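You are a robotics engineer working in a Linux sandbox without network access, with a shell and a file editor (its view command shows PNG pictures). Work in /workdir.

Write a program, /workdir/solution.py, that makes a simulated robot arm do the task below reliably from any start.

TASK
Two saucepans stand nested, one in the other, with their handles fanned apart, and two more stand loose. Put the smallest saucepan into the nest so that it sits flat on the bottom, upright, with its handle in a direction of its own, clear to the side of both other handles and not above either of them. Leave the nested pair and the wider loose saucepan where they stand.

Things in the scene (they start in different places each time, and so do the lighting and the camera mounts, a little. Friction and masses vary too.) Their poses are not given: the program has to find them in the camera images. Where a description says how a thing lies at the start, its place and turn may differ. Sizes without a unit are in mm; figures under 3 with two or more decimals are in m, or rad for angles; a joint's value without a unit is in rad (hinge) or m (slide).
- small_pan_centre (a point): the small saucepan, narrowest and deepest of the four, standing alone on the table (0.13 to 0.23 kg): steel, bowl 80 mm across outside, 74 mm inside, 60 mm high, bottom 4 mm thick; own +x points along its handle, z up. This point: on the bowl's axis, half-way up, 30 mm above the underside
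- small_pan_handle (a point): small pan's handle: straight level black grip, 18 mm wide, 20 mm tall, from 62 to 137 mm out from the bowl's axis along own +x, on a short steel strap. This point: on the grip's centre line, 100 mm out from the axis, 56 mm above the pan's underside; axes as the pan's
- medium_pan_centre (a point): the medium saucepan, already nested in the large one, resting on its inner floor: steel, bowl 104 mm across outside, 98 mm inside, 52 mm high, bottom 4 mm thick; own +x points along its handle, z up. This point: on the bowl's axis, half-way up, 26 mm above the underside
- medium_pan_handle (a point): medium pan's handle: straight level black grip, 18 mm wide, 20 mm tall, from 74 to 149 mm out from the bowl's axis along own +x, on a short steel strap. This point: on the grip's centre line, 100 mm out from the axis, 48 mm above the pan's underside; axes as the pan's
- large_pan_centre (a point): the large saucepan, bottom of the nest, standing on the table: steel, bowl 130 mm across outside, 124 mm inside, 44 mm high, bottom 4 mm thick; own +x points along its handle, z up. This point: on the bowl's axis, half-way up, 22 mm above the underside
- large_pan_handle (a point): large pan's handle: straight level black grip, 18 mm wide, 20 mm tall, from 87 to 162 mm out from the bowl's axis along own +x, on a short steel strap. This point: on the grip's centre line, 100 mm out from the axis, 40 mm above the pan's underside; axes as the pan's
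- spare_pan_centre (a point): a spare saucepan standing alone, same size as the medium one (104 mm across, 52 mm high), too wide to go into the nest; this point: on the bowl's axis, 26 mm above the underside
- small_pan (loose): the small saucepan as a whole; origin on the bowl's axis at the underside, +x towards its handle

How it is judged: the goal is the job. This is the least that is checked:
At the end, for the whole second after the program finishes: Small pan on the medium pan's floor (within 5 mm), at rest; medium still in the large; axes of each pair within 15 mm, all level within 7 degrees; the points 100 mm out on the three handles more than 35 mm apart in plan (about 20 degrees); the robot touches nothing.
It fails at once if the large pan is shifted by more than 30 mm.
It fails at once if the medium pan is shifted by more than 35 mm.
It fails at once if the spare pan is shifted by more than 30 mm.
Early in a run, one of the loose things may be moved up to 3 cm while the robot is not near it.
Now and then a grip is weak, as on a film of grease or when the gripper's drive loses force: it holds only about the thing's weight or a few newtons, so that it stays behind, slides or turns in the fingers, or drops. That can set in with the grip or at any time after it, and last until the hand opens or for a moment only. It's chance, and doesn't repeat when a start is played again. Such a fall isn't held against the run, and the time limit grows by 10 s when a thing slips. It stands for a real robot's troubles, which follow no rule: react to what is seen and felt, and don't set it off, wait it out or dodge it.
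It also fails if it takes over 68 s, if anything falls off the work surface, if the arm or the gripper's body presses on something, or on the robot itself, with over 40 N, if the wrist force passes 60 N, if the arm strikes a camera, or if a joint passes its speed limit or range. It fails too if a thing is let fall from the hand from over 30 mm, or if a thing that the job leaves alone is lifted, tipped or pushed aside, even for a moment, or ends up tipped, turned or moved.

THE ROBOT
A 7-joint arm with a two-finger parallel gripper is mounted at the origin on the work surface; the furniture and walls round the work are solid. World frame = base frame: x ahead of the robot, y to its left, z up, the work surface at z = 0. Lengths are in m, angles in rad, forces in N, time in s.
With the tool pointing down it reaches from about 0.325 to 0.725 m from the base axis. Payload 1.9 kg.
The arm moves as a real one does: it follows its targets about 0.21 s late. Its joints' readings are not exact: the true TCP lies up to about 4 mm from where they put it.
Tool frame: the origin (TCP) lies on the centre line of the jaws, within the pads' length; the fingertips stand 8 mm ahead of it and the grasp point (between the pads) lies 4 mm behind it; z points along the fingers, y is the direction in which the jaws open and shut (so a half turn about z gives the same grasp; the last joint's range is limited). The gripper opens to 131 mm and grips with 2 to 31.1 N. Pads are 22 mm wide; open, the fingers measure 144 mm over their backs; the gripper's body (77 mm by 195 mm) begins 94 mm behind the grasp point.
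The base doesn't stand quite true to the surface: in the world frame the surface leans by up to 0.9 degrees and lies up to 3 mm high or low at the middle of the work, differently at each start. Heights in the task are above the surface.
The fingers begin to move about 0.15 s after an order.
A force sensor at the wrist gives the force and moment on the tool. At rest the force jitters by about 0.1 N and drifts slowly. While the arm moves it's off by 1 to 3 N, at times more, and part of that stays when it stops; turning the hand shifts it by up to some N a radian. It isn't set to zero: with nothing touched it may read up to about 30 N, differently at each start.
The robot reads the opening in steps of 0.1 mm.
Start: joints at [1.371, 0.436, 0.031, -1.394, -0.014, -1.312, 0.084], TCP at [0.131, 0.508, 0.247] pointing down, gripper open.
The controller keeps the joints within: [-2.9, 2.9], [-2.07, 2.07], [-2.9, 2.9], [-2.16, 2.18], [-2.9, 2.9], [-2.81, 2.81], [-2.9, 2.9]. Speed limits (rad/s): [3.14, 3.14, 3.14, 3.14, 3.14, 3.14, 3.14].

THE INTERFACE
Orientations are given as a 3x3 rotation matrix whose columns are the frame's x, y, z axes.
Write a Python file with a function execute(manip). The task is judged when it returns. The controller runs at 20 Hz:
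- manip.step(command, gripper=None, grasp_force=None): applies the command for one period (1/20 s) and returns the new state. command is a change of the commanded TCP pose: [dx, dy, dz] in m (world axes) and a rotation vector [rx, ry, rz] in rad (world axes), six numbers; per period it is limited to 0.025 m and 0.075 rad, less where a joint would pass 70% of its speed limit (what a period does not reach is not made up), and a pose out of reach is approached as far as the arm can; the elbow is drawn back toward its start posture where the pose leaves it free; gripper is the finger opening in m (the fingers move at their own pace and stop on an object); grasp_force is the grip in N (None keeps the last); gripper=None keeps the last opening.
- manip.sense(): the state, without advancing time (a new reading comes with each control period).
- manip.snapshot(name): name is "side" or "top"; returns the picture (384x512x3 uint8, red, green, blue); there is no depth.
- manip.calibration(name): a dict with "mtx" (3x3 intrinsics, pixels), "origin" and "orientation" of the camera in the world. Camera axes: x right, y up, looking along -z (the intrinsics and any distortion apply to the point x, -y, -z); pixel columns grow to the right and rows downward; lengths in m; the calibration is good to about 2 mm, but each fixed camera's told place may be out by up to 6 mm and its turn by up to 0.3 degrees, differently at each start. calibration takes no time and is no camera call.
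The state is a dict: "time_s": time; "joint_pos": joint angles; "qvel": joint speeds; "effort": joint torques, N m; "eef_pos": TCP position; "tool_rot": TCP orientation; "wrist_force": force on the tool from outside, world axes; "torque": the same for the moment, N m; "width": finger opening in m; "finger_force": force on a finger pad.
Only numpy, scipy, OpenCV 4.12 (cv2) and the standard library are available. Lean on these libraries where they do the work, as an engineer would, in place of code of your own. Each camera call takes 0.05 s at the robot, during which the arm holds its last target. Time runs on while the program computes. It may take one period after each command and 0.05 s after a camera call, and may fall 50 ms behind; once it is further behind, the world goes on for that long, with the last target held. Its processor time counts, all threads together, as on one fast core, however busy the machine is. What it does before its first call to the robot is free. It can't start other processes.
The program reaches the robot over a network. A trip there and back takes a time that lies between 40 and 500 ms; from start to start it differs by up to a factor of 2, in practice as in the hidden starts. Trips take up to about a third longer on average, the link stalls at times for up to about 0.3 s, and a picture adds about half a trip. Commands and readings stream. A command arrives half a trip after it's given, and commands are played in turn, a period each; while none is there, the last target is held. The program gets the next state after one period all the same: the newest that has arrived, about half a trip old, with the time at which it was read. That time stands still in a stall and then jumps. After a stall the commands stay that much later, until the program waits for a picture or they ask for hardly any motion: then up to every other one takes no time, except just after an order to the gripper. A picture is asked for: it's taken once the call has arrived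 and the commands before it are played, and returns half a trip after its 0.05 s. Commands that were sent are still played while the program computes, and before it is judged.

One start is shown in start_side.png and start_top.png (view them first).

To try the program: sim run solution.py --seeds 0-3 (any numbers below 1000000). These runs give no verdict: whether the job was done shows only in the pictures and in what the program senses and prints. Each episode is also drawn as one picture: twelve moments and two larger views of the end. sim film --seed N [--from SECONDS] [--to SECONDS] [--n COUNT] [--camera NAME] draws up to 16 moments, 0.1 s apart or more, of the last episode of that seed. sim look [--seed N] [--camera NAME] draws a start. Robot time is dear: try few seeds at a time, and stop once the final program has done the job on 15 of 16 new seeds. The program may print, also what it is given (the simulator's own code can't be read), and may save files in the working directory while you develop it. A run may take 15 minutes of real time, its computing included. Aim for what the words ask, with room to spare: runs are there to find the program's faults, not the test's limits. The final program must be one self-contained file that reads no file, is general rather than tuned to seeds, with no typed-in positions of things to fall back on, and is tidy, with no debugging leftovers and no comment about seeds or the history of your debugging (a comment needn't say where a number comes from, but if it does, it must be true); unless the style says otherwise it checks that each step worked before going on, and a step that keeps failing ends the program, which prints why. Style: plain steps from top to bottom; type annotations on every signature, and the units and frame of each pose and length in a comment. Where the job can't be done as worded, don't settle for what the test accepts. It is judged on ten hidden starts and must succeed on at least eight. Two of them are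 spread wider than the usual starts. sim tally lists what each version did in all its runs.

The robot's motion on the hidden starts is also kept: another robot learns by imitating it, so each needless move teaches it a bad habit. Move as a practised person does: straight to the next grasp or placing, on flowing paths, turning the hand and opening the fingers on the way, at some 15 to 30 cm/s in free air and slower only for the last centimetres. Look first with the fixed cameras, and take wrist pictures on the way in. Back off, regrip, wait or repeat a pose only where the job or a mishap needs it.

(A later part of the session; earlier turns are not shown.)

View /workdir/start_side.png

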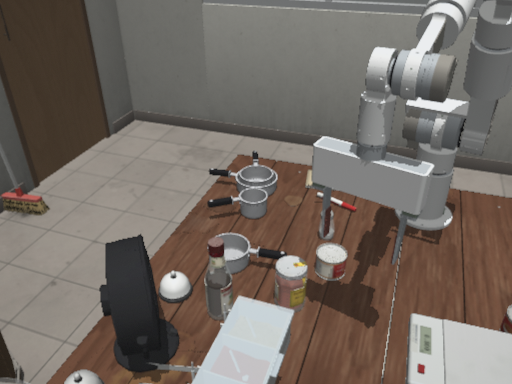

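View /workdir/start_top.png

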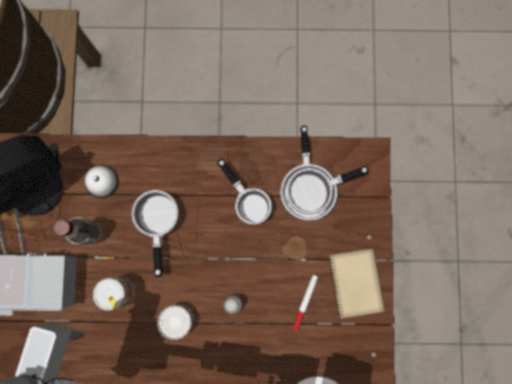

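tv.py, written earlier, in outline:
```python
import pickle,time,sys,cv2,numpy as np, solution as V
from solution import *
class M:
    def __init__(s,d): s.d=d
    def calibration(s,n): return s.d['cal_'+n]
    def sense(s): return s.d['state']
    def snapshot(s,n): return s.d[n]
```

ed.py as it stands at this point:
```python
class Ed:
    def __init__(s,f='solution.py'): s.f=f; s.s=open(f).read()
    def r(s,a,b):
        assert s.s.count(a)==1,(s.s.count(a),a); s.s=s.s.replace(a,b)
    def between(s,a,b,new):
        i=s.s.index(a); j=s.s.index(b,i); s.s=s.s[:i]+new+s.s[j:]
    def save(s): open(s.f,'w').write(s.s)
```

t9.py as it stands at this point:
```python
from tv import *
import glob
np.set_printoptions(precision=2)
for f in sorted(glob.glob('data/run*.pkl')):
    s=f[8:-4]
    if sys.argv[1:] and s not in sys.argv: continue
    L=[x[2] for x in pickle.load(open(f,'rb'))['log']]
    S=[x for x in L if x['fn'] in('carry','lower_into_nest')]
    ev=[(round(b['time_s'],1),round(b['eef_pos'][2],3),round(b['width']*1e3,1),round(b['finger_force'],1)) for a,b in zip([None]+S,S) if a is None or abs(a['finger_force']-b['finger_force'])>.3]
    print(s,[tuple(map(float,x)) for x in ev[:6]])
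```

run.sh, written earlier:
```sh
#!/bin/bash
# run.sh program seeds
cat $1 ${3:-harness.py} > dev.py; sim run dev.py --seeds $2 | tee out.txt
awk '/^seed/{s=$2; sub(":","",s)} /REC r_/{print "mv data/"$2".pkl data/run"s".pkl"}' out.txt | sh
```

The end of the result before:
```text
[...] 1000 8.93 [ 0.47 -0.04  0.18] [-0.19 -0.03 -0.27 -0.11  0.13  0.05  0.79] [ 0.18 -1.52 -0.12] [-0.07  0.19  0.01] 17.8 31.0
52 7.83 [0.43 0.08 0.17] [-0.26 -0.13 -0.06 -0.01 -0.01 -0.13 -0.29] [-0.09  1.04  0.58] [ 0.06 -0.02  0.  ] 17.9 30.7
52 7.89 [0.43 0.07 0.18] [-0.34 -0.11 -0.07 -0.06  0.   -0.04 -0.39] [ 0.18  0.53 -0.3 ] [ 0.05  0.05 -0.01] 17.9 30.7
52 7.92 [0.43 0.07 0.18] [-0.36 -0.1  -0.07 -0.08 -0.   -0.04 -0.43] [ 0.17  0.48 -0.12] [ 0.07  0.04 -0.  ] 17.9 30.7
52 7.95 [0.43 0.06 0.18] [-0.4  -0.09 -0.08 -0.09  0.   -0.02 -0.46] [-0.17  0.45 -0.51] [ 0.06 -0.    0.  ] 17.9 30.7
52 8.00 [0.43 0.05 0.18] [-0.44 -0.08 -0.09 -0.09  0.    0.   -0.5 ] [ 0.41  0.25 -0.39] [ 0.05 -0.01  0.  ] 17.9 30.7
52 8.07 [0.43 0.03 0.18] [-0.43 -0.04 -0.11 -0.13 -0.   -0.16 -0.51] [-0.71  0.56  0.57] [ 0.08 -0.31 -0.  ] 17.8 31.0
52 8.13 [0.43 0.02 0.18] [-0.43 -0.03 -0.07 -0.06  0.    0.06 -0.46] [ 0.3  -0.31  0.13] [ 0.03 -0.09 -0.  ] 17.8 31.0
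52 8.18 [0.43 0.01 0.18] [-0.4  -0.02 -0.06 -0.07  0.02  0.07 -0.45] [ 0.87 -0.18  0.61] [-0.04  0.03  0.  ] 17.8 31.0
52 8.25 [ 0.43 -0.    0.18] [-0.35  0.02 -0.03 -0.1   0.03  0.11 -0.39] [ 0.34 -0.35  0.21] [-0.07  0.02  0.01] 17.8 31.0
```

```bash
cd /workdir; python3 - <<'E'
from tv import *
np.set_printoptions(precision=2)
for s,a,b in ((1004,6.4,7.0),(1004,9.4,11.4),(1000,6.45,7.0)):
    r=pickle.load(open(f'data/run{s}.pkl','rb'))
    L=sorted([x[2] for x in r['log']]+[p[2] for p in r['pics']],key=lambda x:x['time_s']); print(s,'max qvel',max((np.abs(x['qvel']).max(),x['time_s']) for x in L))
    L=[x for x in L if a<=x['time_s']<=b]
    for x in L: print('%.2f'%x['time_s'],x['fn'][:4],(x['eef_pos']*1e3).round(),x['qvel'][4:],x['wrist_force']-L[0]['wrist_force'],x['tool_rot'].T@(x['torque']-L[0]['torque']),'%.1f %.1f'%(x['width']*1e3,x['finger_force']))
E
sim film --seed 1004 --from 9.6 --to 11.1 --n 16 --camera side
```

```text
1004 max qvel (np.float64(1.2289223139465308), 6.7417)
6.40 gras [540. 272.  57.] [-0.03  0.13  0.02] [0. 0. 0.] [0. 0. 0.] 46.0 0.0
6.51 gras [540. 272.  54.] [-0.03  0.06  0.02] [ 0.28 -0.16  0.16] [-0.01  0.   -0.01] 46.0 0.0
6.58 gras [540. 272.  53.] [-0.03  0.03  0.02] [-0.08 -0.17  0.19] [-0.    0.01  0.  ] 46.0 0.0
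6.62 gras [541. 272.  52.] [-0.03  0.02  0.02] [ 0.19 -0.4   0.4 ] [-0.01 -0.01 -0.01] 41.3 0.0
6.67 gras [541. 272.  52.] [-0.03  0.02  0.04] [-0.17  0.02  0.57] [0.05 0.03 0.  ] 32.8 0.1
6.69 gras [541. 272.  52.] [-0.04  0.01  0.02] [-0.11 -0.03  0.58] [ 0.03  0.02 -0.  ] 29.5 0.1
6.74 gras [540. 272.  52.] [0.16 0.02 1.23] [ 0.95 -1.35  2.39] [ 0.41 -0.01  0.13] 19.5 25.2
6.79 gras [540. 272.  52.] [-0.05 -0.01  0.04] [ 0.09 -0.57  2.24] [ 0.1  -0.05  0.03] 19.0 28.6
6.85 gras [541. 272.  52.] [-0.02  0.01  0.01] [-0.21  0.05  2.92] [ 0.18 -0.09  0.02] 19.0 28.6
6.90 carr [541. 272.  52.] [-0.03  0.    0.02] [-0.24  0.13  3.1 ] [ 0.17 -0.1   0.01] 19.0 28.6
6.95 carr [541. 272.  52.] [-0.03  0.    0.01] [-0.05  0.16  3.26] [ 0.17 -0.09  0.01] 19.0 28.6
1004 max qvel (np.float64(1.2289223139465308), 6.7417)
9.46 carr [506. 133. 183.] [ 0.02  0.18 -1.07] [0. 0. 0.] [0. 0. 0.] 19.0 28.6
9.51 carr [503. 120. 183.] [ 0.02  0.16 -1.03] [ 0.44 -1.15 -0.47] [-0.01 -0.01 -0.01] 19.0 28.6
9.56 carr [500. 108. 183.] [ 0.02  0.14 -0.98] [ 0.17 -0.12  0.38] [-0.   -0.01 -0.01] 19.0 28.5
9.61 carr [496.  97. 183.] [ 0.02  0.13 -0.91] [ 0.36 -0.96  0.09] [ 0.02 -0.01 -0.02] 19.0 28.5
9.66 carr [493.  87. 183.] [ 0.02  0.14 -0.81] [ 0.17 -0.65  0.67] [-0.   -0.03 -0.02] 19.0 28.5
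10.36 lowe [480.  44. 129.] [-0.04  0.08 -0.05] [ 0.07 -0.51 -0.15] [ 0.01 -0.05 -0.01] 17.8 31.0
10.97 lowe [479.  44. 126.] [ 0. -0. -0.] [ 0.41 -0.3   0.17] [0.03 0.04 0.01] 17.8 31.0
11.19 lowe [479.  44. 126.] [-0.01 -0.    0.  ] [ 0.55 -0.41  0.18] [0.04 0.02 0.  ] 17.8 31.0
11.24 lowe [479.  44. 126.] [0. 0. 0.] [ 0.38 -0.41  0.39] [ 0.06  0.03 -0.02] 17.8 31.0
11.36 lowe [479.  44. 126.] [-0. -0. -0.] [ 0.55 -0.33  0.27] [0.05 0.02 0.  ] 17.8 31.0
1000 max qvel (np.float64(1.256472888464424), 2.4667)
6.46 carr [544. 237.  52.] [ 0.01 -0.08 -0.02] [0. 0. 0.] [0. 0. 0.] 17.8 29.2
6.51 carr [544. 237.  54.] [-0.   -0.09 -0.01] [-0.56 -0.01  0.09] [ 0.04 -0.01 -0.01] 17.8 29.2
6.53 carr [544. 237.  55.] [ 0.   -0.09 -0.  ] [-0.32 -0.04 -0.05] [ 0.05 -0.01 -0.01] 17.8 29.2
6.57 carr [544. 237.  57.] [ 0.   -0.08 -0.  ] [ 0.16 -0.07  0.74] [ 0.03 -0.02 -0.01] 17.8 29.2
6.62 carr [545. 237.  59.] [ 0.   -0.09 -0.  ] [-0.16 -0.15  0.31] [ 0.01 -0.02 -0.01] 17.8 29.2
6.66 carr [545. 237.  62.] [ 0.   -0.09 -0.02] [ 0.16 -0.42 -0.37] [ 0.02 -0.14 -0.  ] 17.8 31.0
6.71 carr [545. 237.  64.] [ 0.   -0.1  -0.01] [-0.12 -0.38 -0.24] [ 0.03 -0.13 -0.01] 17.8 31.0
6.83 carr [545. 237.  70.] [ 0.   -0.1  -0.01] [-0.33 -0.42 -0.58] [ 0.01 -0.13  0.  ] 17.8 31.0
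6.87 carr [545. 237.  72.] [ 0.   -0.1  -0.01] [-0.5   0.22 -0.81] [ 0.03 -0.13 -0.01] 17.8 31.0
6.92 carr [545. 237.  74.] [ 0.   -0.1  -0.01] [-0.5  -0.12 -0.16] [ 0.04 -0.14 -0.01] 17.8 31.0
6.97 carr [545. 237.  77.] [ 0.01 -0.11 -0.01] [-0.35 -0.22 -0.25] [ 0.04 -0.12  0.  ] 17.8 31.0
picture: /workdir/pics/part_2_1004.png
```

```bash
cd /workdir; python3 - <<'E'
from ed import Ed
e=Ed()
e.r('''    """Go down round the handle and shut the fingers on it."""''','''    """Go down round the handle and grip it: lightly first, so that it seats square between the pads."""''')
e.r("            arm.fingers(0.0)\n","            arm.fingers(0.0, LOOSE)\n")
e.r("        if arm.holding and not blocked():\n            return","        if arm.holding and not blocked():\n            arm.fingers(0.0, FIRM)\n            return")
e.save()
E
./run.sh solution.py 1004,103,102 | grep -v -E "REC|plan:|fit:|drawn|survey"; python3 t9.py 1004 103 102
```

```text
seed 1004: ran (17.37 s, 0.55 s of it while the program computed)
  peaks (forces smoothed over 0.04 s; joint_speed as a share of its limit): {'wrist_N': 10.41, 'joint_speed': 0.33}
  printed:
     11.1 find_held: Pan([437.9 -28.3  75.9] yaw 60 tilt 0.0) 0.395
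    Done: the small pan sits in the nest.
seed 103: ran (18.88 s, 0.38 s of it while the program computed)
  peaks (forces smoothed over 0.04 s; joint_speed as a share of its limit): {'wrist_N': 7.44, 'joint_speed': 0.47}
  printed:
     11.8 find_held: Pan([523.8  -0.2  71.2] yaw 66 tilt 0.2) 0.568
    Done: the small pan sits in the nest.
seed 102: ran (16.41 s, 0.55 s of it while the program computed)
  peaks (forces smoothed over 0.04 s; joint_speed as a share of its limit): {'wrist_N': 11.2, 'joint_speed': 0.26}
  printed:
     10.4 find_held: Pan([468.  -17.   72.3] yaw -108 tilt 0.6) 0.449
    Done: the small pan sits in the nest.
3 run
1004 [(6.8, 0.051, 20.0, 2.8), (7.2, 0.051, 19.0, 28.6)]
102 [(6.2, 0.052, 19.7, 2.8), (6.5, 0.052, 18.8, 29.3), (6.8, 0.053, 18.7, 28.9)]
103 [(6.8, 0.051, 19.3, 2.9), (7.3, 0.052, 18.4, 30.2)]
```

```bash
cd /workdir && cat solution.py
```

```bash
cd /workdir && cat run.sh ends.py ed.py; sim tally | tail -30
```

```text
"""Put the small saucepan into the nested pair, with its handle in a direction of its own.

The pans are found by fitting their known shapes to the two fixed cameras. The small pan is taken
by its handle, carried over the nest, lined up by sight and lowered until it is felt to stand.
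Lengths are in m, angles in rad, forces in N; "world" is the robot's base frame.
"""

from collections.abc import Callable
from itertools import product
from typing import Any, NamedTuple

import cv2
import numpy as np
from scipy.ndimage import map_coordinates, maximum_filter1d, uniform_filter1d
from scipy.spatial.transform import Rotation

cv2.setNumThreads(1)

UP = np.array([0.0, 0.0, 1.0])  # world
POINTING_DOWN = np.diag([1.0, -1.0, -1.0])  # tool frame in the world at zero yaw
PICTURE = (384, 512)  # px
PERIOD = 0.05  # s

BOTTOM = 0.004  # m, thickness of a pan's bottom
GRIP_FROM, GRIP_TO = 0.022, 0.097  # m beyond the bowl's wall: the ends of the black grip
GRIP_WIDTH, FINGER = 0.018, 0.0065  # m: across the black grip, and through a finger
GRASP_OUT = np.arange(0.078, 0.119, 0.004)  # m, small pan's x: where the TCP may take the handle
GRASP_HEIGHT = 0.052  # m, small pan's z: the TCP at the handle
PLAY = 0.014  # m between an open finger and the handle, where there is room
FIRM, LOOSE = 31.0, 3.0  # N: a grip that holds the pan level, and one that lets it pivot

HOVER = 0.045  # m, TCP above the grasp for the last look at the pan
CARRY = 0.130  # m, world z of the carried pan's underside: over the other pans even if it droops
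ENTRY = 0.068  # m, pan above the nest's floor for lining up: 20 mm clear of the rim
TRAVEL = 0.220  # m, world z of the empty TCP on long moves
REACH = (0.375, 0.715)  # m from the base axis, for the TCP near the table
FAST, SLOW, CREEP = 0.28, 0.05, 0.005  # m/s
ACCELERATION = 0.6  # m/s^2
TURN_LENGTH = 0.21  # m of path that one rad of turning counts for

SURE, PLAUSIBLE, FAINT = 0.45, 0.35, 0.25  # levels of confidence()
LEVEL = 0.11  # rad, largest tilt in the pictures that counts as level
ATTEMPTS = 5


class StepFailed(Exception):
    """A step of the job did not work; the message says why."""


class SwungDown(StepFailed):
    """The pan hangs tilted in the fingers."""

    def __init__(self, held: "Pan") -> None:
        super().__init__("the pan has swung down in the fingers")
        self.held = held


class LeftBehind(StepFailed):
    """The pan was not picked up, and still stands where it stood."""


# ---------------------------------------------------------------- geometry


def turn(yaw: float | np.ndarray) -> np.ndarray:
    """Rotation matrix (or matrices) of `yaw` rad about the world's vertical."""
    return Rotation.from_rotvec(np.multiply.outer(yaw, UP)).as_matrix()


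def wrap(angle: float | np.ndarray) -> float | np.ndarray:
    """The same angle (rad) in [-pi, pi)."""
    return (angle + np.pi) % (2 * np.pi) - np.pi


def bearing(vector: np.ndarray) -> float:
    """Direction in plan (rad) of a vector in the world."""
    return float(np.arctan2(vector[1], vector[0]))


def plan_length(vector: np.ndarray) -> float | np.ndarray:
    """Length in plan (m) of one or more vectors (m, world)."""
    return np.hypot(vector[..., 0], vector[..., 1])


class Pan(NamedTuple):
    """A saucepan. Its frame: origin on the bowl's axis at the underside, +x along the handle."""

    radius: float  # m, outside of the bowl
    height: float  # m, underside to rim
    pos: np.ndarray = np.zeros(3)  # m, world: origin of the pan's frame
    rot: np.ndarray = np.eye(3)  # the pan's frame in the world
    nested: bool = False  # it stands in another pan, which hides its outside

    @property
    def yaw(self) -> float:
        """Direction of the handle in plan (rad, world)."""
        return bearing(np.cross(self.rot[:, 1], UP))

    @property
    def tilt(self) -> float:
        """Angle (rad) between the bowl's axis and the world's vertical."""
        return float(np.arccos(np.clip(self.rot[2, 2], -1.0, 1.0)))

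    def point(self, own: np.ndarray) -> np.ndarray:
        """Points (m, world) given in the pan's frame (m)."""
        return self.pos + own @ self.rot.T

    def handle(self) -> np.ndarray:
        """Points (m, world) along the handle, from the wall to the tip."""
        return self.point(np.linspace([self.radius, 0, self.height], [self.radius + GRIP_TO, 0, self.height], 12))

    def gap(self, points: np.ndarray) -> float:
        """Least distance in plan (m) from the pan, handle included, to the points (m, world)."""
        return min(plan_length(points - self.pos).min() - self.radius,
                   plan_length(points[:, None] - self.handle()).min() - 0.009)


SMALL, MEDIUM, LARGE = Pan(0.040, 0.060), Pan(0.052, 0.052), Pan(0.065, 0.044)


class Scene(NamedTuple):
    """What stays on the table."""

    large: Pan
    medium: Pan
    spare: Pan
    bare: np.ndarray  # top camera's image: 1 where nothing but the small pan stood at the start, else 0


def box(centre: np.ndarray, axes: np.ndarray, half: list[float]) -> np.ndarray:
    """Corners (m, world) of a box: centre in m and axes as columns (world), half sizes in m."""
    return centre + (np.array(list(product((-1, 1), repeat=3))) * half) @ axes.T


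def arm_boxes(pos: np.ndarray, rot: np.ndarray, width: float) -> list[np.ndarray]:
    """Boxes (m, world) roughly round the fingers, the hand and its bracket, the wrist and the forearm.

    pos (m) and rot are the TCP's pose in the world; width is the opening in m.
    """
    back, jaws = -rot[:, 2], rot[:, 1]
    wrist = pos + 0.331 * back  # m, world
    plane = turn(bearing(wrist))
    out, up = plan_length(wrist), wrist[2] - 0.282  # m from the shoulder
    span, upper, fore = np.hypot(out, up), 0.426, 0.353  # m: to the wrist, upper arm, forearm
    slope = np.arccos(np.clip((span**2 + fore**2 - upper**2) / (2 * span * fore), -1, 1)) - np.arctan2(up, out)
    forearm = plane @ Rotation.from_rotvec([0, slope, 0]).as_matrix()
    return [
        *(box(pos + 0.045 * back + side * (width / 2 + 0.004) * jaws, rot, [0.013, 0.006, 0.055]) for side in (-1, 1)),
        box(pos + 0.136 * back, rot, [0.026, 0.098, 0.036]),
        box(pos + 0.115 * back - 0.040 * rot[:, 0], rot, [0.015, 0.016, 0.022]),
        box(pos + 0.240 * back, rot, [0.026, 0.026, 0.070]),
        box(wrist + 0.032 * plane[:, 1], plane, [0.040, 0.060, 0.030]),
        box(wrist + forearm @ [-0.07, 0.040, 0], forearm, [0.07, 0.020, 0.025]),
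        box(wrist + forearm @ [-0.25, 0.040, 0], forearm, [0.13, 0.048, 0.030]),
    ]


# ---------------------------------------------------------------- seeing

CELL = 0.003  # m, spacing of the plan grid
PLAN_X, PLAN_Y = np.arange(0.1, 0.9, CELL), np.arange(-0.55, 0.75, CELL)  # m, world: its rows and columns
CIRCLE = turn(np.linspace(0, 2 * np.pi, 40, endpoint=False))[:, :, 0]  # unit vectors, pan's frame


class Camera:
    """A fixed camera and its latest picture. Pixels are written as column + 1j * row."""

    def __init__(self, manip: Any, name: str, blur: float) -> None:
        calibration = manip.calibration(name)
        self.manip, self.name, self.blur = manip, name, blur  # blur in px
        self.origin = np.array(calibration["origin"], float)  # m, world
        self.focal = float(calibration["mtx"][0][0])  # px
        axes = np.array(calibration["orientation"]) * [1, -1, -1]
        self.projection = np.array(calibration["mtx"]) @ axes.T  # world direction to pixel
        self.red = self.blue = self.clear = self.counted = np.zeros(PICTURE, np.float32)

    def look(self) -> None:
        """Take a picture. Logarithms of the colours make contrasts depend little on the light."""
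        picture = cv2.GaussianBlur(np.float32(self.manip.snapshot(self.name)), (3, 3), self.blur)
        red, _, blue = cv2.split(picture)
        self.red, self.blue = cv2.log(red + 15), cv2.log(blue + 15)
        state = self.manip.sense()
        self.clear = self.clear_of_arm(state["eef_pos"], state["tool_rot"], state["width"])
        self.counted = np.ones(PICTURE, np.float32)

    def ignore_handles(self, pans: list[Pan]) -> None:
        """Until the next picture, don't count these pans' handles as evidence for another pan."""
        for pan in pans:
            self.paint(self.counted, box(pan.handle().mean(0), pan.rot, [0.050, 0.016, 0.014]), 0)

    def project(self, points: np.ndarray) -> np.ndarray:
        """Pixels of points (m, world)."""
        seen = np.float32(points - self.origin) @ np.float32(self.projection.T)
        return (seen[..., 0] + 1j * seen[..., 1]) / seen[..., 2]

    def paint(self, image: np.ndarray, points: np.ndarray, value: float) -> None:
        """Fill the outline of the points (m, world) in the image."""
        pixels = self.project(points)
        cv2.fillConvexPoly(image, cv2.convexHull(np.int32(np.rint(np.c_[pixels.real, pixels.imag]))), value)

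    def clear_of_arm(self, pos: np.ndarray, rot: np.ndarray, width: float) -> np.ndarray:
        """Image that is 0 where the arm shows and 1 elsewhere (TCP pose: m, world; opening: m)."""
        clear = np.ones(PICTURE, np.float32)
        for corners in arm_boxes(pos, rot, width):
            self.paint(clear, corners, 0)
        return clear

    def rim_in_sight(self, pan: Pan, pos: np.ndarray, rot: np.ndarray) -> float:
        """Share of the pan's rim that the arm leaves in sight at a TCP pose (m and 3x3, world)."""
        rim = self.project(pan.point(CIRCLE * pan.radius + pan.height * UP))
        return float(sample(self.clear_of_arm(pos, rot, GRIP_WIDTH), rim[None]).mean())

    def plan_view(self, image: np.ndarray, height: float) -> np.ndarray:
        """The image laid onto the plan grid at a height (m, world z)."""
        corner = np.array([PLAN_X[0], PLAN_Y[0], height])  # m, world
        to_pixels = self.projection @ np.c_[[0, CELL, 0], [CELL, 0, 0], corner - self.origin]
        return cv2.warpPerspective(image, to_pixels, (len(PLAN_Y), len(PLAN_X)),
                                   flags=cv2.INTER_LINEAR | cv2.WARP_INVERSE_MAP, borderMode=cv2.BORDER_REPLICATE)

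    def bare_table(self, without: Pan) -> np.ndarray:
        """Image that is 1 where the picture shows the table's brown wood or this pan, else 0."""
        bare = np.float32(cv2.medianBlur(self.red - self.blue, 5) > 0.25)
        ring = CIRCLE * (without.radius + 0.008)  # m, pan's frame
        self.paint(bare, without.point(np.r_[ring, ring + without.height * UP]), 1)
        self.paint(bare, box(without.handle().mean(0), without.rot, [0.056, 0.017, 0.012]), 1)
        return cv2.morphologyEx(bare, cv2.MORPH_CLOSE, np.ones((3, 3)))


class Cameras(NamedTuple):
    """Both fixed cameras."""

    top: Camera
    side: Camera

    def look(self) -> None:
        """Take a picture with each."""
        self.top.look()
        self.side.look()


def sample(image: np.ndarray, pixels: np.ndarray) -> np.ndarray:
    """Values of the image at a 2-D array of pixels."""
    pairs = np.ascontiguousarray(pixels, np.complex64).view(np.float32).reshape(*pixels.shape, 2)
    return cv2.remap(image, pairs, None, cv2.INTER_LINEAR, borderMode=cv2.BORDER_REPLICATE)


def evidence(camera: Camera, pan: Pan, pos: np.ndarray, rot: np.ndarray) -> np.ndarray:
    """What the picture shows of the pan at each of n poses (m and 3x3, world), as a 2 x n array.

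    Row 0 is the evidence; row 1 is the most it could be, given what the arm hides.
    """
    out = pan.radius + np.r_[np.linspace(GRIP_FROM + 0.008, GRIP_TO - 0.018, 8), GRIP_FROM - 0.006, GRIP_TO - 0.0105]
    handle = np.c_[out, np.zeros(10), np.r_[np.full(9, -0.004), 0.006] + pan.height]  # grip, strap, rivet
    model = np.r_[CIRCLE * (pan.radius - 0.0007) + pan.height * UP, CIRCLE * pan.radius, handle]  # m, pan's frame
    pixels = camera.project(model @ rot.transpose(0, 2, 1) + pos[:, None])
    rim, foot, grip, steel = np.split(pixels, [40, 80, 88], axis=1)

    def contrast(image: np.ndarray, bright: np.ndarray, dark: np.ndarray) -> np.ndarray:
        return sample(image, bright) - sample(image, dark)

    def cue(weight: float, strength: np.ndarray, where: np.ndarray, faint: float = 0.0) -> np.ndarray:
        """A share `faint` of the weight is earned even by the weak contrasts left in the arm's shadow."""
        clear = sample(camera.clear, where)
        earned = (1 - faint) * np.tanh(strength) + faint * np.tanh(8 * strength)
        return weight * np.array([(earned * sample(camera.counted, where) * clear).mean(1), clear.mean(1)])

    # The rim is a thin bright line.
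    outward = 1j * (np.roll(rim, -1, 1) - np.roll(rim, 1, 1))
    outward *= np.sign((outward.conj() * (rim - rim.mean(1, keepdims=True))).real)
    outward *= 1.8 / (np.abs(outward) + 1e-6)  # px
    total = cue(0.22, contrast(camera.blue, rim, rim + outward) / (0.25 if pan.nested else 0.5), rim, faint=0.5)
    total += cue(0.22, contrast(camera.blue, rim, rim - outward) / 0.25, rim, faint=0.5)

    # The grip is a black bar (shadows on the table are brown) between the bright strap and rivet.
    across = 1j * (grip[:, -1:] - grip[:, :1])
    across *= camera.focal / np.linalg.norm(pos[0] - camera.origin) / (np.abs(across) + 1e-6)  # px per m
    brown = np.maximum(sample(camera.red, grip) - sample(camera.blue, grip) - 0.12, 0)
    for side in (across, -across):
        edge = contrast(camera.red, grip + 0.014 * side, grip + 0.005 * side)
        total += cue(0.1, edge * np.exp(-8 * brown) / 0.7, grip + 0.014 * side)
    total += cue(0.1, contrast(camera.blue, steel, grip[:, [0, -1]]) / 1.2, steel)
    if pan.nested:
        return total

    # The colour changes across the bowl's outline: an arc of the rim, one of the foot, and two walls.
    down = (foot - rim).mean(1, keepdims=True)
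    arcs = np.where((outward.conj() * down).real > 2.0, foot, rim + 0.45 * outward)
    flanks = ((outward.conj() * down).imag.argmax(1)[:, None] + np.repeat([0, 20], 5)) % 40
    walls = np.take_along_axis(rim, flanks, 1) + down * np.tile(np.linspace(0.2, 0.9, 5, dtype=np.float32), 2)
    outline, normal = np.c_[arcs, walls], 0.6 * np.c_[outward, np.take_along_axis(outward, flanks, 1)]
    blue = contrast(camera.blue, outline - normal, outline + normal)
    red = contrast(camera.red, outline - normal, outline + normal)
    return total + cue(0.26, np.abs(blue) / 0.4 + (blue - red) / 0.35, outline)


def match(cameras: tuple[Camera, ...], pan: Pan, pos: np.ndarray, rot: np.ndarray) -> np.ndarray:
    """Evidence beyond chance for each of n poses (m and 3x3, world); hidden parts count for nothing."""
    found, possible = np.mean([evidence(camera, pan, pos, rot) for camera in cameras], axis=0)
    return found - 0.12 * possible


def confidence(cameras: tuple[Camera, ...], pan: Pan) -> float:
    """How well the pictures show those parts of the pan that the arm doesn't hide: 0 to 1."""
    found, possible = np.sum([evidence(camera, pan, pan.pos[None], pan.rot[None]) for camera in cameras], axis=(0, 2))
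    return float(found / (possible + 0.1))
< truncated lines 306-653 >
... ways]
    options = []
    for yaw in YAWS[::2]:
        goal, spacing = in_nest(scene, yaw, ENTRY), handle_spacing(scene, yaw)
        place, place_rot = holds[0].tcp(goal)  # m and 3x3, world
        if spacing < 0.95 or not REACH[0] < plan_length(place) < REACH[1]:
            continue
        if scene.spare.gap(goal.handle()) < 0.025 or scene.spare.gap(place[None]) < 0.045:
            continue
        visible = top.rim_in_sight(goal, place, place_rot)
        for hold in holds:
            pick, pick_rot = hold.tcp(small)  # m and 3x3, world
            to_pick, to_place = arm.spin_to(pick, pick_rot), arm.spin_to(*hold.tcp(goal))
            if max(abs(arm.last_joint(pick, to_pick)), abs(arm.last_joint(place, to_place))) < 2.65:
                turning = 0.4 * abs(to_pick) + abs(to_place - to_pick)
                cost = turning + 2 * max(1.25 - spacing, 0) + 6 * max(0.5 - visible, 0)
                options.append((cost, hold, float(yaw)))
    if not options:
        raise StepFailed("no free direction for the handle is within reach")
    return min(options, key=lambda option: option[0])[1:]


def reach(arm: Arm, cameras: Cameras, small: Pan, hold: Hold, handled: bool) -> Pan:
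    """Bring the open fingers to just above the handle, and see where the pan is by now.

    One clear picture will do, unless the pan has been `handled` and so may have turned.
    """
    pos, rot = hold.tcp(small)  # m and 3x3, world
    arm.fingers(hold.opening)
    far = plan_length(pos - arm.pos) > 0.06
    arm.move(pos - HOVER * rot[:, 2], rot, over=TRAVEL if far else None, blend=0.2)

    better, other = cameras if cameras.top.rim_in_sight(small, arm.pos, arm.rot) > 0.4 else cameras[::-1]
    better.look()
    seen, score = fit((better,), small, 0.036, swing=(0, 0, 0), count=120)
    if score > SURE and not handled:
        return seen

    other.look()
    seen, _ = fit(cameras, small, 0.040, swing=(0, 0, 0), count=150)
    turned, _ = fit(cameras, seen, 0.004, swing=(0, 0, 0.7), count=40)
    gain = np.diff(match(cameras, small, np.array([seen.pos, turned.pos]), np.array([seen.rot, turned.rot])))[0]
    seen = turned if gain > 0.035 else seen
    if confidence(cameras, seen) < FAINT + 0.05:
        raise StepFailed("the small pan is no longer where it was seen")
    return seen


def grasp(arm: Arm, small: Pan, hold: Hold) -> None:
    """Go down round the handle and grip it: lightly first, so that it seats square between the pads."""
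    def blocked() -> bool:
        return arm.wrench(2)[2] > 8.0 and arm.state["width"] > GRIP_WIDTH + 0.002

    def shut() -> bool:
        width, before = arm.state["width"], arm.readings[-2]["width"]  # m
        return width < GRIP_WIDTH + 0.005 and abs(width - before) < 0.0005

    pos, rot = hold.tcp(small)  # m and 3x3, world
    opening = hold.opening  # m
    for _ in range(2):
        arm.settle()
        arm.tare(1)
        count = len(arm.readings)
        arm.fingers(opening)
        speed = 0.15 if hold.opening > GRIP_WIDTH + 0.018 else 0.025  # m/s: feel the way where it is tight
        over = arm.pos[2] if small.tilt < LEVEL else None  # m, world z
        if not arm.move(pos, rot, over=over, blend=0.03, speed=speed, until=blocked):
            arm.wait(0.1)
            arm.tare(len(arm.readings) - count + 1)
            arm.fingers(0.0, LOOSE)
            arm.wait(2.0, lambda: shut() or blocked())
        if arm.holding and not blocked():
            arm.fingers(0.0, FIRM)
            return
        print("A finger has landed on a neighbour." if blocked() else "The fingers have missed the handle.")
        opening = max(opening + (-0.010 if blocked() else 0.012), GRIP_WIDTH + 0.008)
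        arm.fingers(max(arm.state["width"], GRIP_WIDTH + 0.008))
        arm.move(pos - HOVER * rot[:, 2], rot)
        arm.wait(0.3)
    raise LeftBehind("the handle could not be grasped")


def carry(arm: Arm, cameras: Cameras, scene: Scene, hold: Hold, yaw: float) -> None:
    """Lift the pan and swing it over the nest, feeling all the way for the pull of the bowl."""
    picked, picked_rot = arm.pos, arm.rot  # m and 3x3, world: TCP at the grasp
    floor = arm.state["eef_pos"][2]  # m, world z: the same as measured

    def pull(state: dict[str, Any]) -> float:
        """The bowl's moment about the jaws (N m), less roughly what the hand's own inertia adds."""
        force, moment = arm.load(state).reshape(2, 3) @ state["tool_rot"] @ hold.rot.T  # N and N m, pan's frame
        return float(-moment[1] - 0.04 * force[0])

    def slipping() -> bool:
        """Whether the pull fails to come with the lift, or suddenly goes."""
        pulls = [pull(state) for state in arm.readings[-6:]]
        lifted = arm.readings[-3]["eef_pos"][2] - floor  # m
        if lifted < 0.02:
            return not arm.holding or (lifted > 0.006 and np.median(pulls[-3:]) < 0.025)
        return not arm.holding or min(pulls[:3]) - max(pulls[-2:]) > 0.07

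    goal = hold.tcp(in_nest(scene, yaw, ENTRY))
    lever = -hold.rot.T @ hold.pos  # m, tool frame: the pan's origin
    if not arm.move(*goal, over=CARRY + hold.pos[2], blend=0.08, lever=lever, gently=0.035, until=slipping):
        return
    if arm.state["eef_pos"][2] - floor < 0.04:
        if arm.holding:
            arm.move(picked, picked_rot, speed=0.1, until=lambda: not arm.holding or gives_way(arm))
        release(arm, hold)
        raise LeftBehind("the pan did not come up with the hand")
    if plan_length(arm.pos - goal[0]) < 0.02:
        return
    arm.wait(0.25)
    held, _ = look_at_held(arm, cameras, hold)
    if held.tilt > 0.3:
        raise SwungDown(held)
    sag = (hold.pos[0] + SMALL.radius) * np.sin(held.tilt)  # m by which the bowl's far edge hangs low
    arm.move(*hold.tcp(in_nest(scene, yaw, ENTRY + sag)), over=CARRY + hold.pos[2] + sag, lever=lever,
             until=lambda: not arm.holding)


def look_at_held(arm: Arm, cameras: Cameras, hold: Hold) -> tuple[Pan, float]:
    """The pan as it is seen to sit in the fingers, and the confidence."""
    if arm.holding:
        cameras.look()
        arm.settle()
    if not arm.holding:
        raise StepFailed("the pan has dropped")
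    return find_held(cameras, hold.pan(arm), arm.pos)


def gives_way(arm: Arm) -> bool:
    """Loosen the grip once a tilted pan touches down, so that it can pivot. True if it jams even so."""
    push = arm.wrench(2)[2]  # N, world z
    if push > 2.5 and arm.state["finger_force"] > 2 * LOOSE:
        arm.fingers(0.0, LOOSE)
    return push > 20.0


def lower_tilted(arm: Arm, held: Pan, goal: Pan) -> None:
    """Feed a pan that sits askew in the fingers into the nest, and let it pivot level on the floor."""
    down = goal.point(held.rot.T @ (arm.pos - held.pos))  # m, world: TCP once the pan stands level
    arm.move(arm.pos + (goal.pos - held.pos) * [1, 1, 0], arm.rot, speed=SLOW)
    if arm.move(down, arm.rot, speed=SLOW, until=lambda: not arm.holding or gives_way(arm)):
        raise StepFailed("the tilted pan did not go down into the nest")
    arm.fingers(0.0, LOOSE)


def lower_into_nest(arm: Arm, cameras: Cameras, scene: Scene, hold: Hold) -> Scene:
    """Line the pan up with the nest by sight and lower it until it is felt to stand."""
    def touching() -> bool:
        """Whether something pushes the pan up; a lighter push counts where the floor is expected."""
        push = arm.wrench(2)[2] - arm.wrench(len(arm.readings) - count + 1)[2]  # N, world z
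        return len(arm.readings) > count + 3 and push > (1.2 if arm.state["eef_pos"][2] < down[2] + 0.006 else 2.0)

    for trust in (1.0, 0.3, 1.0):  # share of the seen misalignment that is corrected
        held, score = look_at_held(arm, cameras, hold)
        scene = track_nest(cameras, scene)
        goal = in_nest(scene, held.yaw)
        if held.tilt > 0.7:
            raise SwungDown(held)
        if held.tilt > LEVEL:
            lower_tilted(arm, held, goal)
            return scene

        rim = held.height * UP  # m, pan's frame
        down = arm.pos + goal.point(rim) - held.point(rim)  # m, world: TCP with the pan on the floor
        down[:2] += (1 - trust) * (goal.point(hold.pos) - down)[:2]
        count = len(arm.readings)
        speed = 0.08 if score > FAINT + 0.05 and trust == 1.0 else 0.035  # m/s
        if not arm.move(down + 0.001 * UP, arm.rot, over=arm.pos[2], blend=0.02, speed=speed, until=touching):
            arm.wait(2.5, touching, sink=CREEP)
        if not arm.holding:
            raise StepFailed("the pan has dropped")
        early = arm.readings[-2]["eef_pos"][2] - down[2]  # m above the floor's expected height
        if early < 0.014:
            arm.step(np.r_[down[:2], min(down[2] + early + 0.001, arm.pos[2] + 0.02)], arm.rot)
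            return scene
        print("Something was felt above the nest's floor; lining the pan up again.")
        arm.move(np.r_[arm.pos[:2], down[2] + ENTRY], arm.rot, speed=0.15)
    raise StepFailed("the pan does not go down into the nest")


def release(arm: Arm, hold: Hold) -> None:
    """Open the fingers once the arm is down, and draw them up clear of the handle."""
    def arrived() -> bool:
        return arm.state["eef_pos"][2] < arm.pos[2] + 0.005 or not arm.holding

    if not arrived():
        arm.wait(0.8, arrived)
    arm.fingers(hold.opening)
    if not arm.wait(2.0, lambda: arm.state["width"] > 0.024):
        raise StepFailed("the fingers do not open")
    arm.move(arm.pos - HOVER * arm.rot[:, 2], arm.rot)


def check_placed(cameras: Cameras, scene: Scene, yaw: float) -> None:
    """See that the pan stands level on the nest's floor with its handle to the side of the others."""
    cameras.look()
    scene = track_nest(cameras, scene)
    level, score = fit(cameras, in_nest(scene, yaw)._replace(nested=True), 0.010, 0.003, (0, 0, 0.2), 80)
    free, free_score = fit(cameras, level, 0.015, 0.020, (0.4, 0.4, 0.2), 150)
    if score < FAINT or not is_placed(scene, free if free_score > score + 0.1 else level):
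        raise StepFailed("the pan is not seen to sit flat in the nest")


def is_placed(scene: Scene, small: Pan) -> bool:
    """Whether the small pan, as seen, is where the job wants it."""
    off = small.pos - in_nest(scene, small.yaw).pos  # m, world
    seated = plan_length(off) < 0.02 and abs(off[2]) < 0.007 and small.tilt < LEVEL
    return seated and handle_spacing(scene, small.yaw) > 0.7


# ---------------------------------------------------------------- after a mishap


def free_place(top: Camera, scene: Scene, near: Pan) -> Pan:
    """The small pan, turned as `near`, on the nearest patch of bare table with room for the fingers."""
    room = CELL * cv2.distanceTransform(np.uint8(top.plan_view(scene.bare, 0.03) > 0.5), cv2.DIST_L2, 5)  # m
    rows, columns = np.nonzero(room > SMALL.radius + 0.025)
    places = np.c_[PLAN_X[rows], PLAN_Y[columns], np.zeros(len(rows))]  # m, world
    rot = turn(near.yaw)
    for out in (GRASP_OUT[0], SMALL.radius + GRIP_TO):  # m along the handle
        points = places + out * rot[:, 0]  # m, world
        clear = map_coordinates(room, ((points[:, :2] - [PLAN_X[0], PLAN_Y[0]]) / CELL).T, order=1) > 0.04
        places = places[clear & (plan_length(points) > REACH[0]) & (plan_length(points) < REACH[1])]
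    if not len(places):
        raise StepFailed("there is no free place to set the pan down")
    return SMALL._replace(pos=places[np.argmin(plan_length(places - near.pos))], rot=rot)


def set_down(arm: Arm, top: Camera, scene: Scene, hold: Hold, held: Pan) -> Pan:
    """Stand a pan that hangs in the fingers on its lowest edge, roll it back upright, and let go."""
    place = free_place(top, scene, held._replace(rot=hold.pan(arm).rot))
    edge = np.array([-SMALL.radius, 0.0, 0.0])  # m, pan's frame: the underside's far edge
    to_tcp = held.rot.T @ (arm.pos - held.point(edge))  # m, pan's frame
    droop = max(np.arctan2(held.rot[2, 0], held.rot[2, 2]), 0.02)  # rad
    rolls = place.rot @ Rotation.from_rotvec(np.outer(np.linspace(droop, 0, 60), [0, -1, 0])).as_matrix()
    arc = place.point(edge) + rolls @ to_tcp  # m, world: the TCP's path
    rot = place.rot @ hold.rot

    def stopped() -> bool:
        return gives_way(arm) or not arm.holding

    over = arc[0, 2] + 0.08 if plan_length(arc[0] - arm.pos) > 0.02 else None  # m, world z
    if arm.move(arc[0] + 0.01 * UP, rot, over=over, speed=0.15, until=lambda: not arm.holding):
        raise StepFailed("the pan has dropped")
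    path = np.r_[np.linspace(arm.pos, arc[0], 10, endpoint=False), arc]  # m, world
    arm.follow(path, np.tile(rot, (len(path), 1, 1)), 0.07, 0.02, stopped)
    release(arm, hold)
    return place


def recover(arm: Arm, cameras: Cameras, scene: Scene, hold: Hold, mishap: StepFailed) -> tuple[Scene, Pan]:
    """Set the pan down if it is still held; if not, get out of the cameras' way and find it."""
    if arm.holding:
        try:
            held = mishap.held if isinstance(mishap, SwungDown) else look_at_held(arm, cameras, hold)[0]
            return scene, set_down(arm, cameras.top, scene, hold, held)
        except StepFailed:
            if arm.holding:
                raise
    arm.fingers(hold.opening)
    arm.move(*arm.start, over=TRAVEL, blend=0.1)
    arm.wait(0.15)
    cameras.look()
    scene = track_nest(cameras, scene)
    small, score = find_fallen(cameras, scene)
    if score < PLAUSIBLE or small.tilt > 0.8:
        raise StepFailed("the small pan is not to be seen the right way up")
    return scene, small


# ---------------------------------------------------------------- the job


def nest_small_pan(manip: Any) -> None:
    """Do the job, starting again from the grasp after a mishap."""
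    cameras = Cameras(Camera(manip, "top", blur=0.4), Camera(manip, "side", blur=0.6))
    scene, small = survey(cameras)
    arm = Arm(manip)
    for attempt in range(ATTEMPTS):
        hold, yaw = plan(arm, cameras.top, scene, small, [POINTING_DOWN, turn(np.pi) @ POINTING_DOWN])
        try:
            small = reach(arm, cameras, small, hold, handled=attempt > 0)
            hold, yaw = plan(arm, cameras.top, scene, small, [hold.rot])
            grasp(arm, small, hold)
            carry(arm, cameras, scene, hold, yaw)
            scene = lower_into_nest(arm, cameras, scene, hold)
            release(arm, hold)
            check_placed(cameras, scene, yaw)
            return
        except StepFailed as mishap:
            print(f"Mishap: {mishap}.")
            if not isinstance(mishap, LeftBehind):
                scene, small = recover(arm, cameras, scene, hold, mishap)
            if is_placed(scene, small):
                return
    raise StepFailed(f"{ATTEMPTS} attempts have failed")


def execute(manip: Any) -> None:
    """Run the job and say how it ended."""
    try:
        nest_small_pan(manip)
        print("Done: the small pan sits in the nest.")
    except StepFailed as reason:
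        print(f"Stopped: {reason}.")
```

```text
#!/bin/bash
# run.sh program seeds
cat $1 ${3:-harness.py} > dev.py; sim run dev.py --seeds $2 | tee out.txt
awk '/^seed/{s=$2; sub(":","",s)} /REC r_/{print "mv data/"$2".pkl data/run"s".pkl"}' out.txt | sh
import cv2,glob,sys,numpy as np,os
ims=[]
for s in sys.argv[1:]:
    f=max(glob.glob(f'pics/film_*_{s}.png'),key=os.path.getmtime); im=cv2.imread(f)
    a=cv2.resize(im[775:1025,90:540],(540,300),interpolation=2); b=cv2.resize(im[805:955,810:990],(360,300),interpolation=2)
    ims.append(cv2.putText(np.hstack([a,b]),s,(5,22),0,.7,(0,255,0),2))
ims+=[ims[0]*0]*(len(ims)%2)
cv2.imwrite('m1.png',np.vstack([np.hstack(ims[i:i+2]) for i in range(0,len(ims),2)]))
class Ed:
    def __init__(s,f='solution.py'): s.f=f; s.s=open(f).read()
    def r(s,a,b):
        assert s.s.count(a)==1,(s.s.count(a),a); s.s=s.s.replace(a,b)
    def between(s,a,b,new):
        i=s.s.index(a); j=s.s.index(b,i); s.s=s.s[:i]+new+s.s[j:]
    def save(s): open(s.f,'w').write(s.s)
versions 1-11: 27 runs
version 12, dev.py: 1 runs, on seeds 13; peak wrist force 6 N, highest fall 15 mm, largest shift of a thing to be left alone 2 mm
version 13, dev.py: 1 runs, on seeds 14; peak wrist force 10 N, highest fall 57 mm, largest shift of a thing to be left alone 0 mm
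version 14, dev.py: 1 runs, on seeds 15; peak wrist force 11 N, highest fall 0 mm, largest shift of a thing to be left alone 0 mm
version 15, dev.py: 8 runs, on seeds 100-107; peak wrist force 17 N, highest fall 0 mm, largest shift of a thing to be left alone 13 mm
version 16, dev.py: 6 runs, on seeds 20,23,25,52,77,104; peak wrist force 14 N, highest fall 8 mm, largest shift of a thing to be left alone 17 mm
version 17, dev.py: 3 runs, on seeds 58-59,104; peak wrist force 8 N, highest fall 0 mm, largest shift of a thing to be left alone 0 mm
version 18, dev.py: 1 runs, on seeds 16; peak wrist force 13 N, highest fall 0 mm, largest shift of a thing to be left alone 0 mm
version 19, dev.py: 1 runs, on seeds 18; peak wrist force 8 N, highest fall 0 mm, largest shift of a thing to be left alone 0 mm
version 20, dev.py: 1 runs, on seeds 24; peak wrist force 10 N, highest fall 0 mm, largest shift of a thing to be left alone 0 mm
version 21, dev.py: 1 runs, on seeds 22; peak wrist force 2 N, highest fall 7 mm, largest shift of a thing to be left alone 9 mm
version 22, dev.py: 8 runs, on seeds 1000-1007; peak wrist force 9 N, highest fall 0 mm, largest shift of a thing to be left alone 0 mm
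version 23, dev.py: 3 runs, on seeds 102-103,1004; peak wrist force 11 N, highest fall 0 mm, largest shift of a thing to be left alone 0 mm
The program as it stands hasn't run.
```

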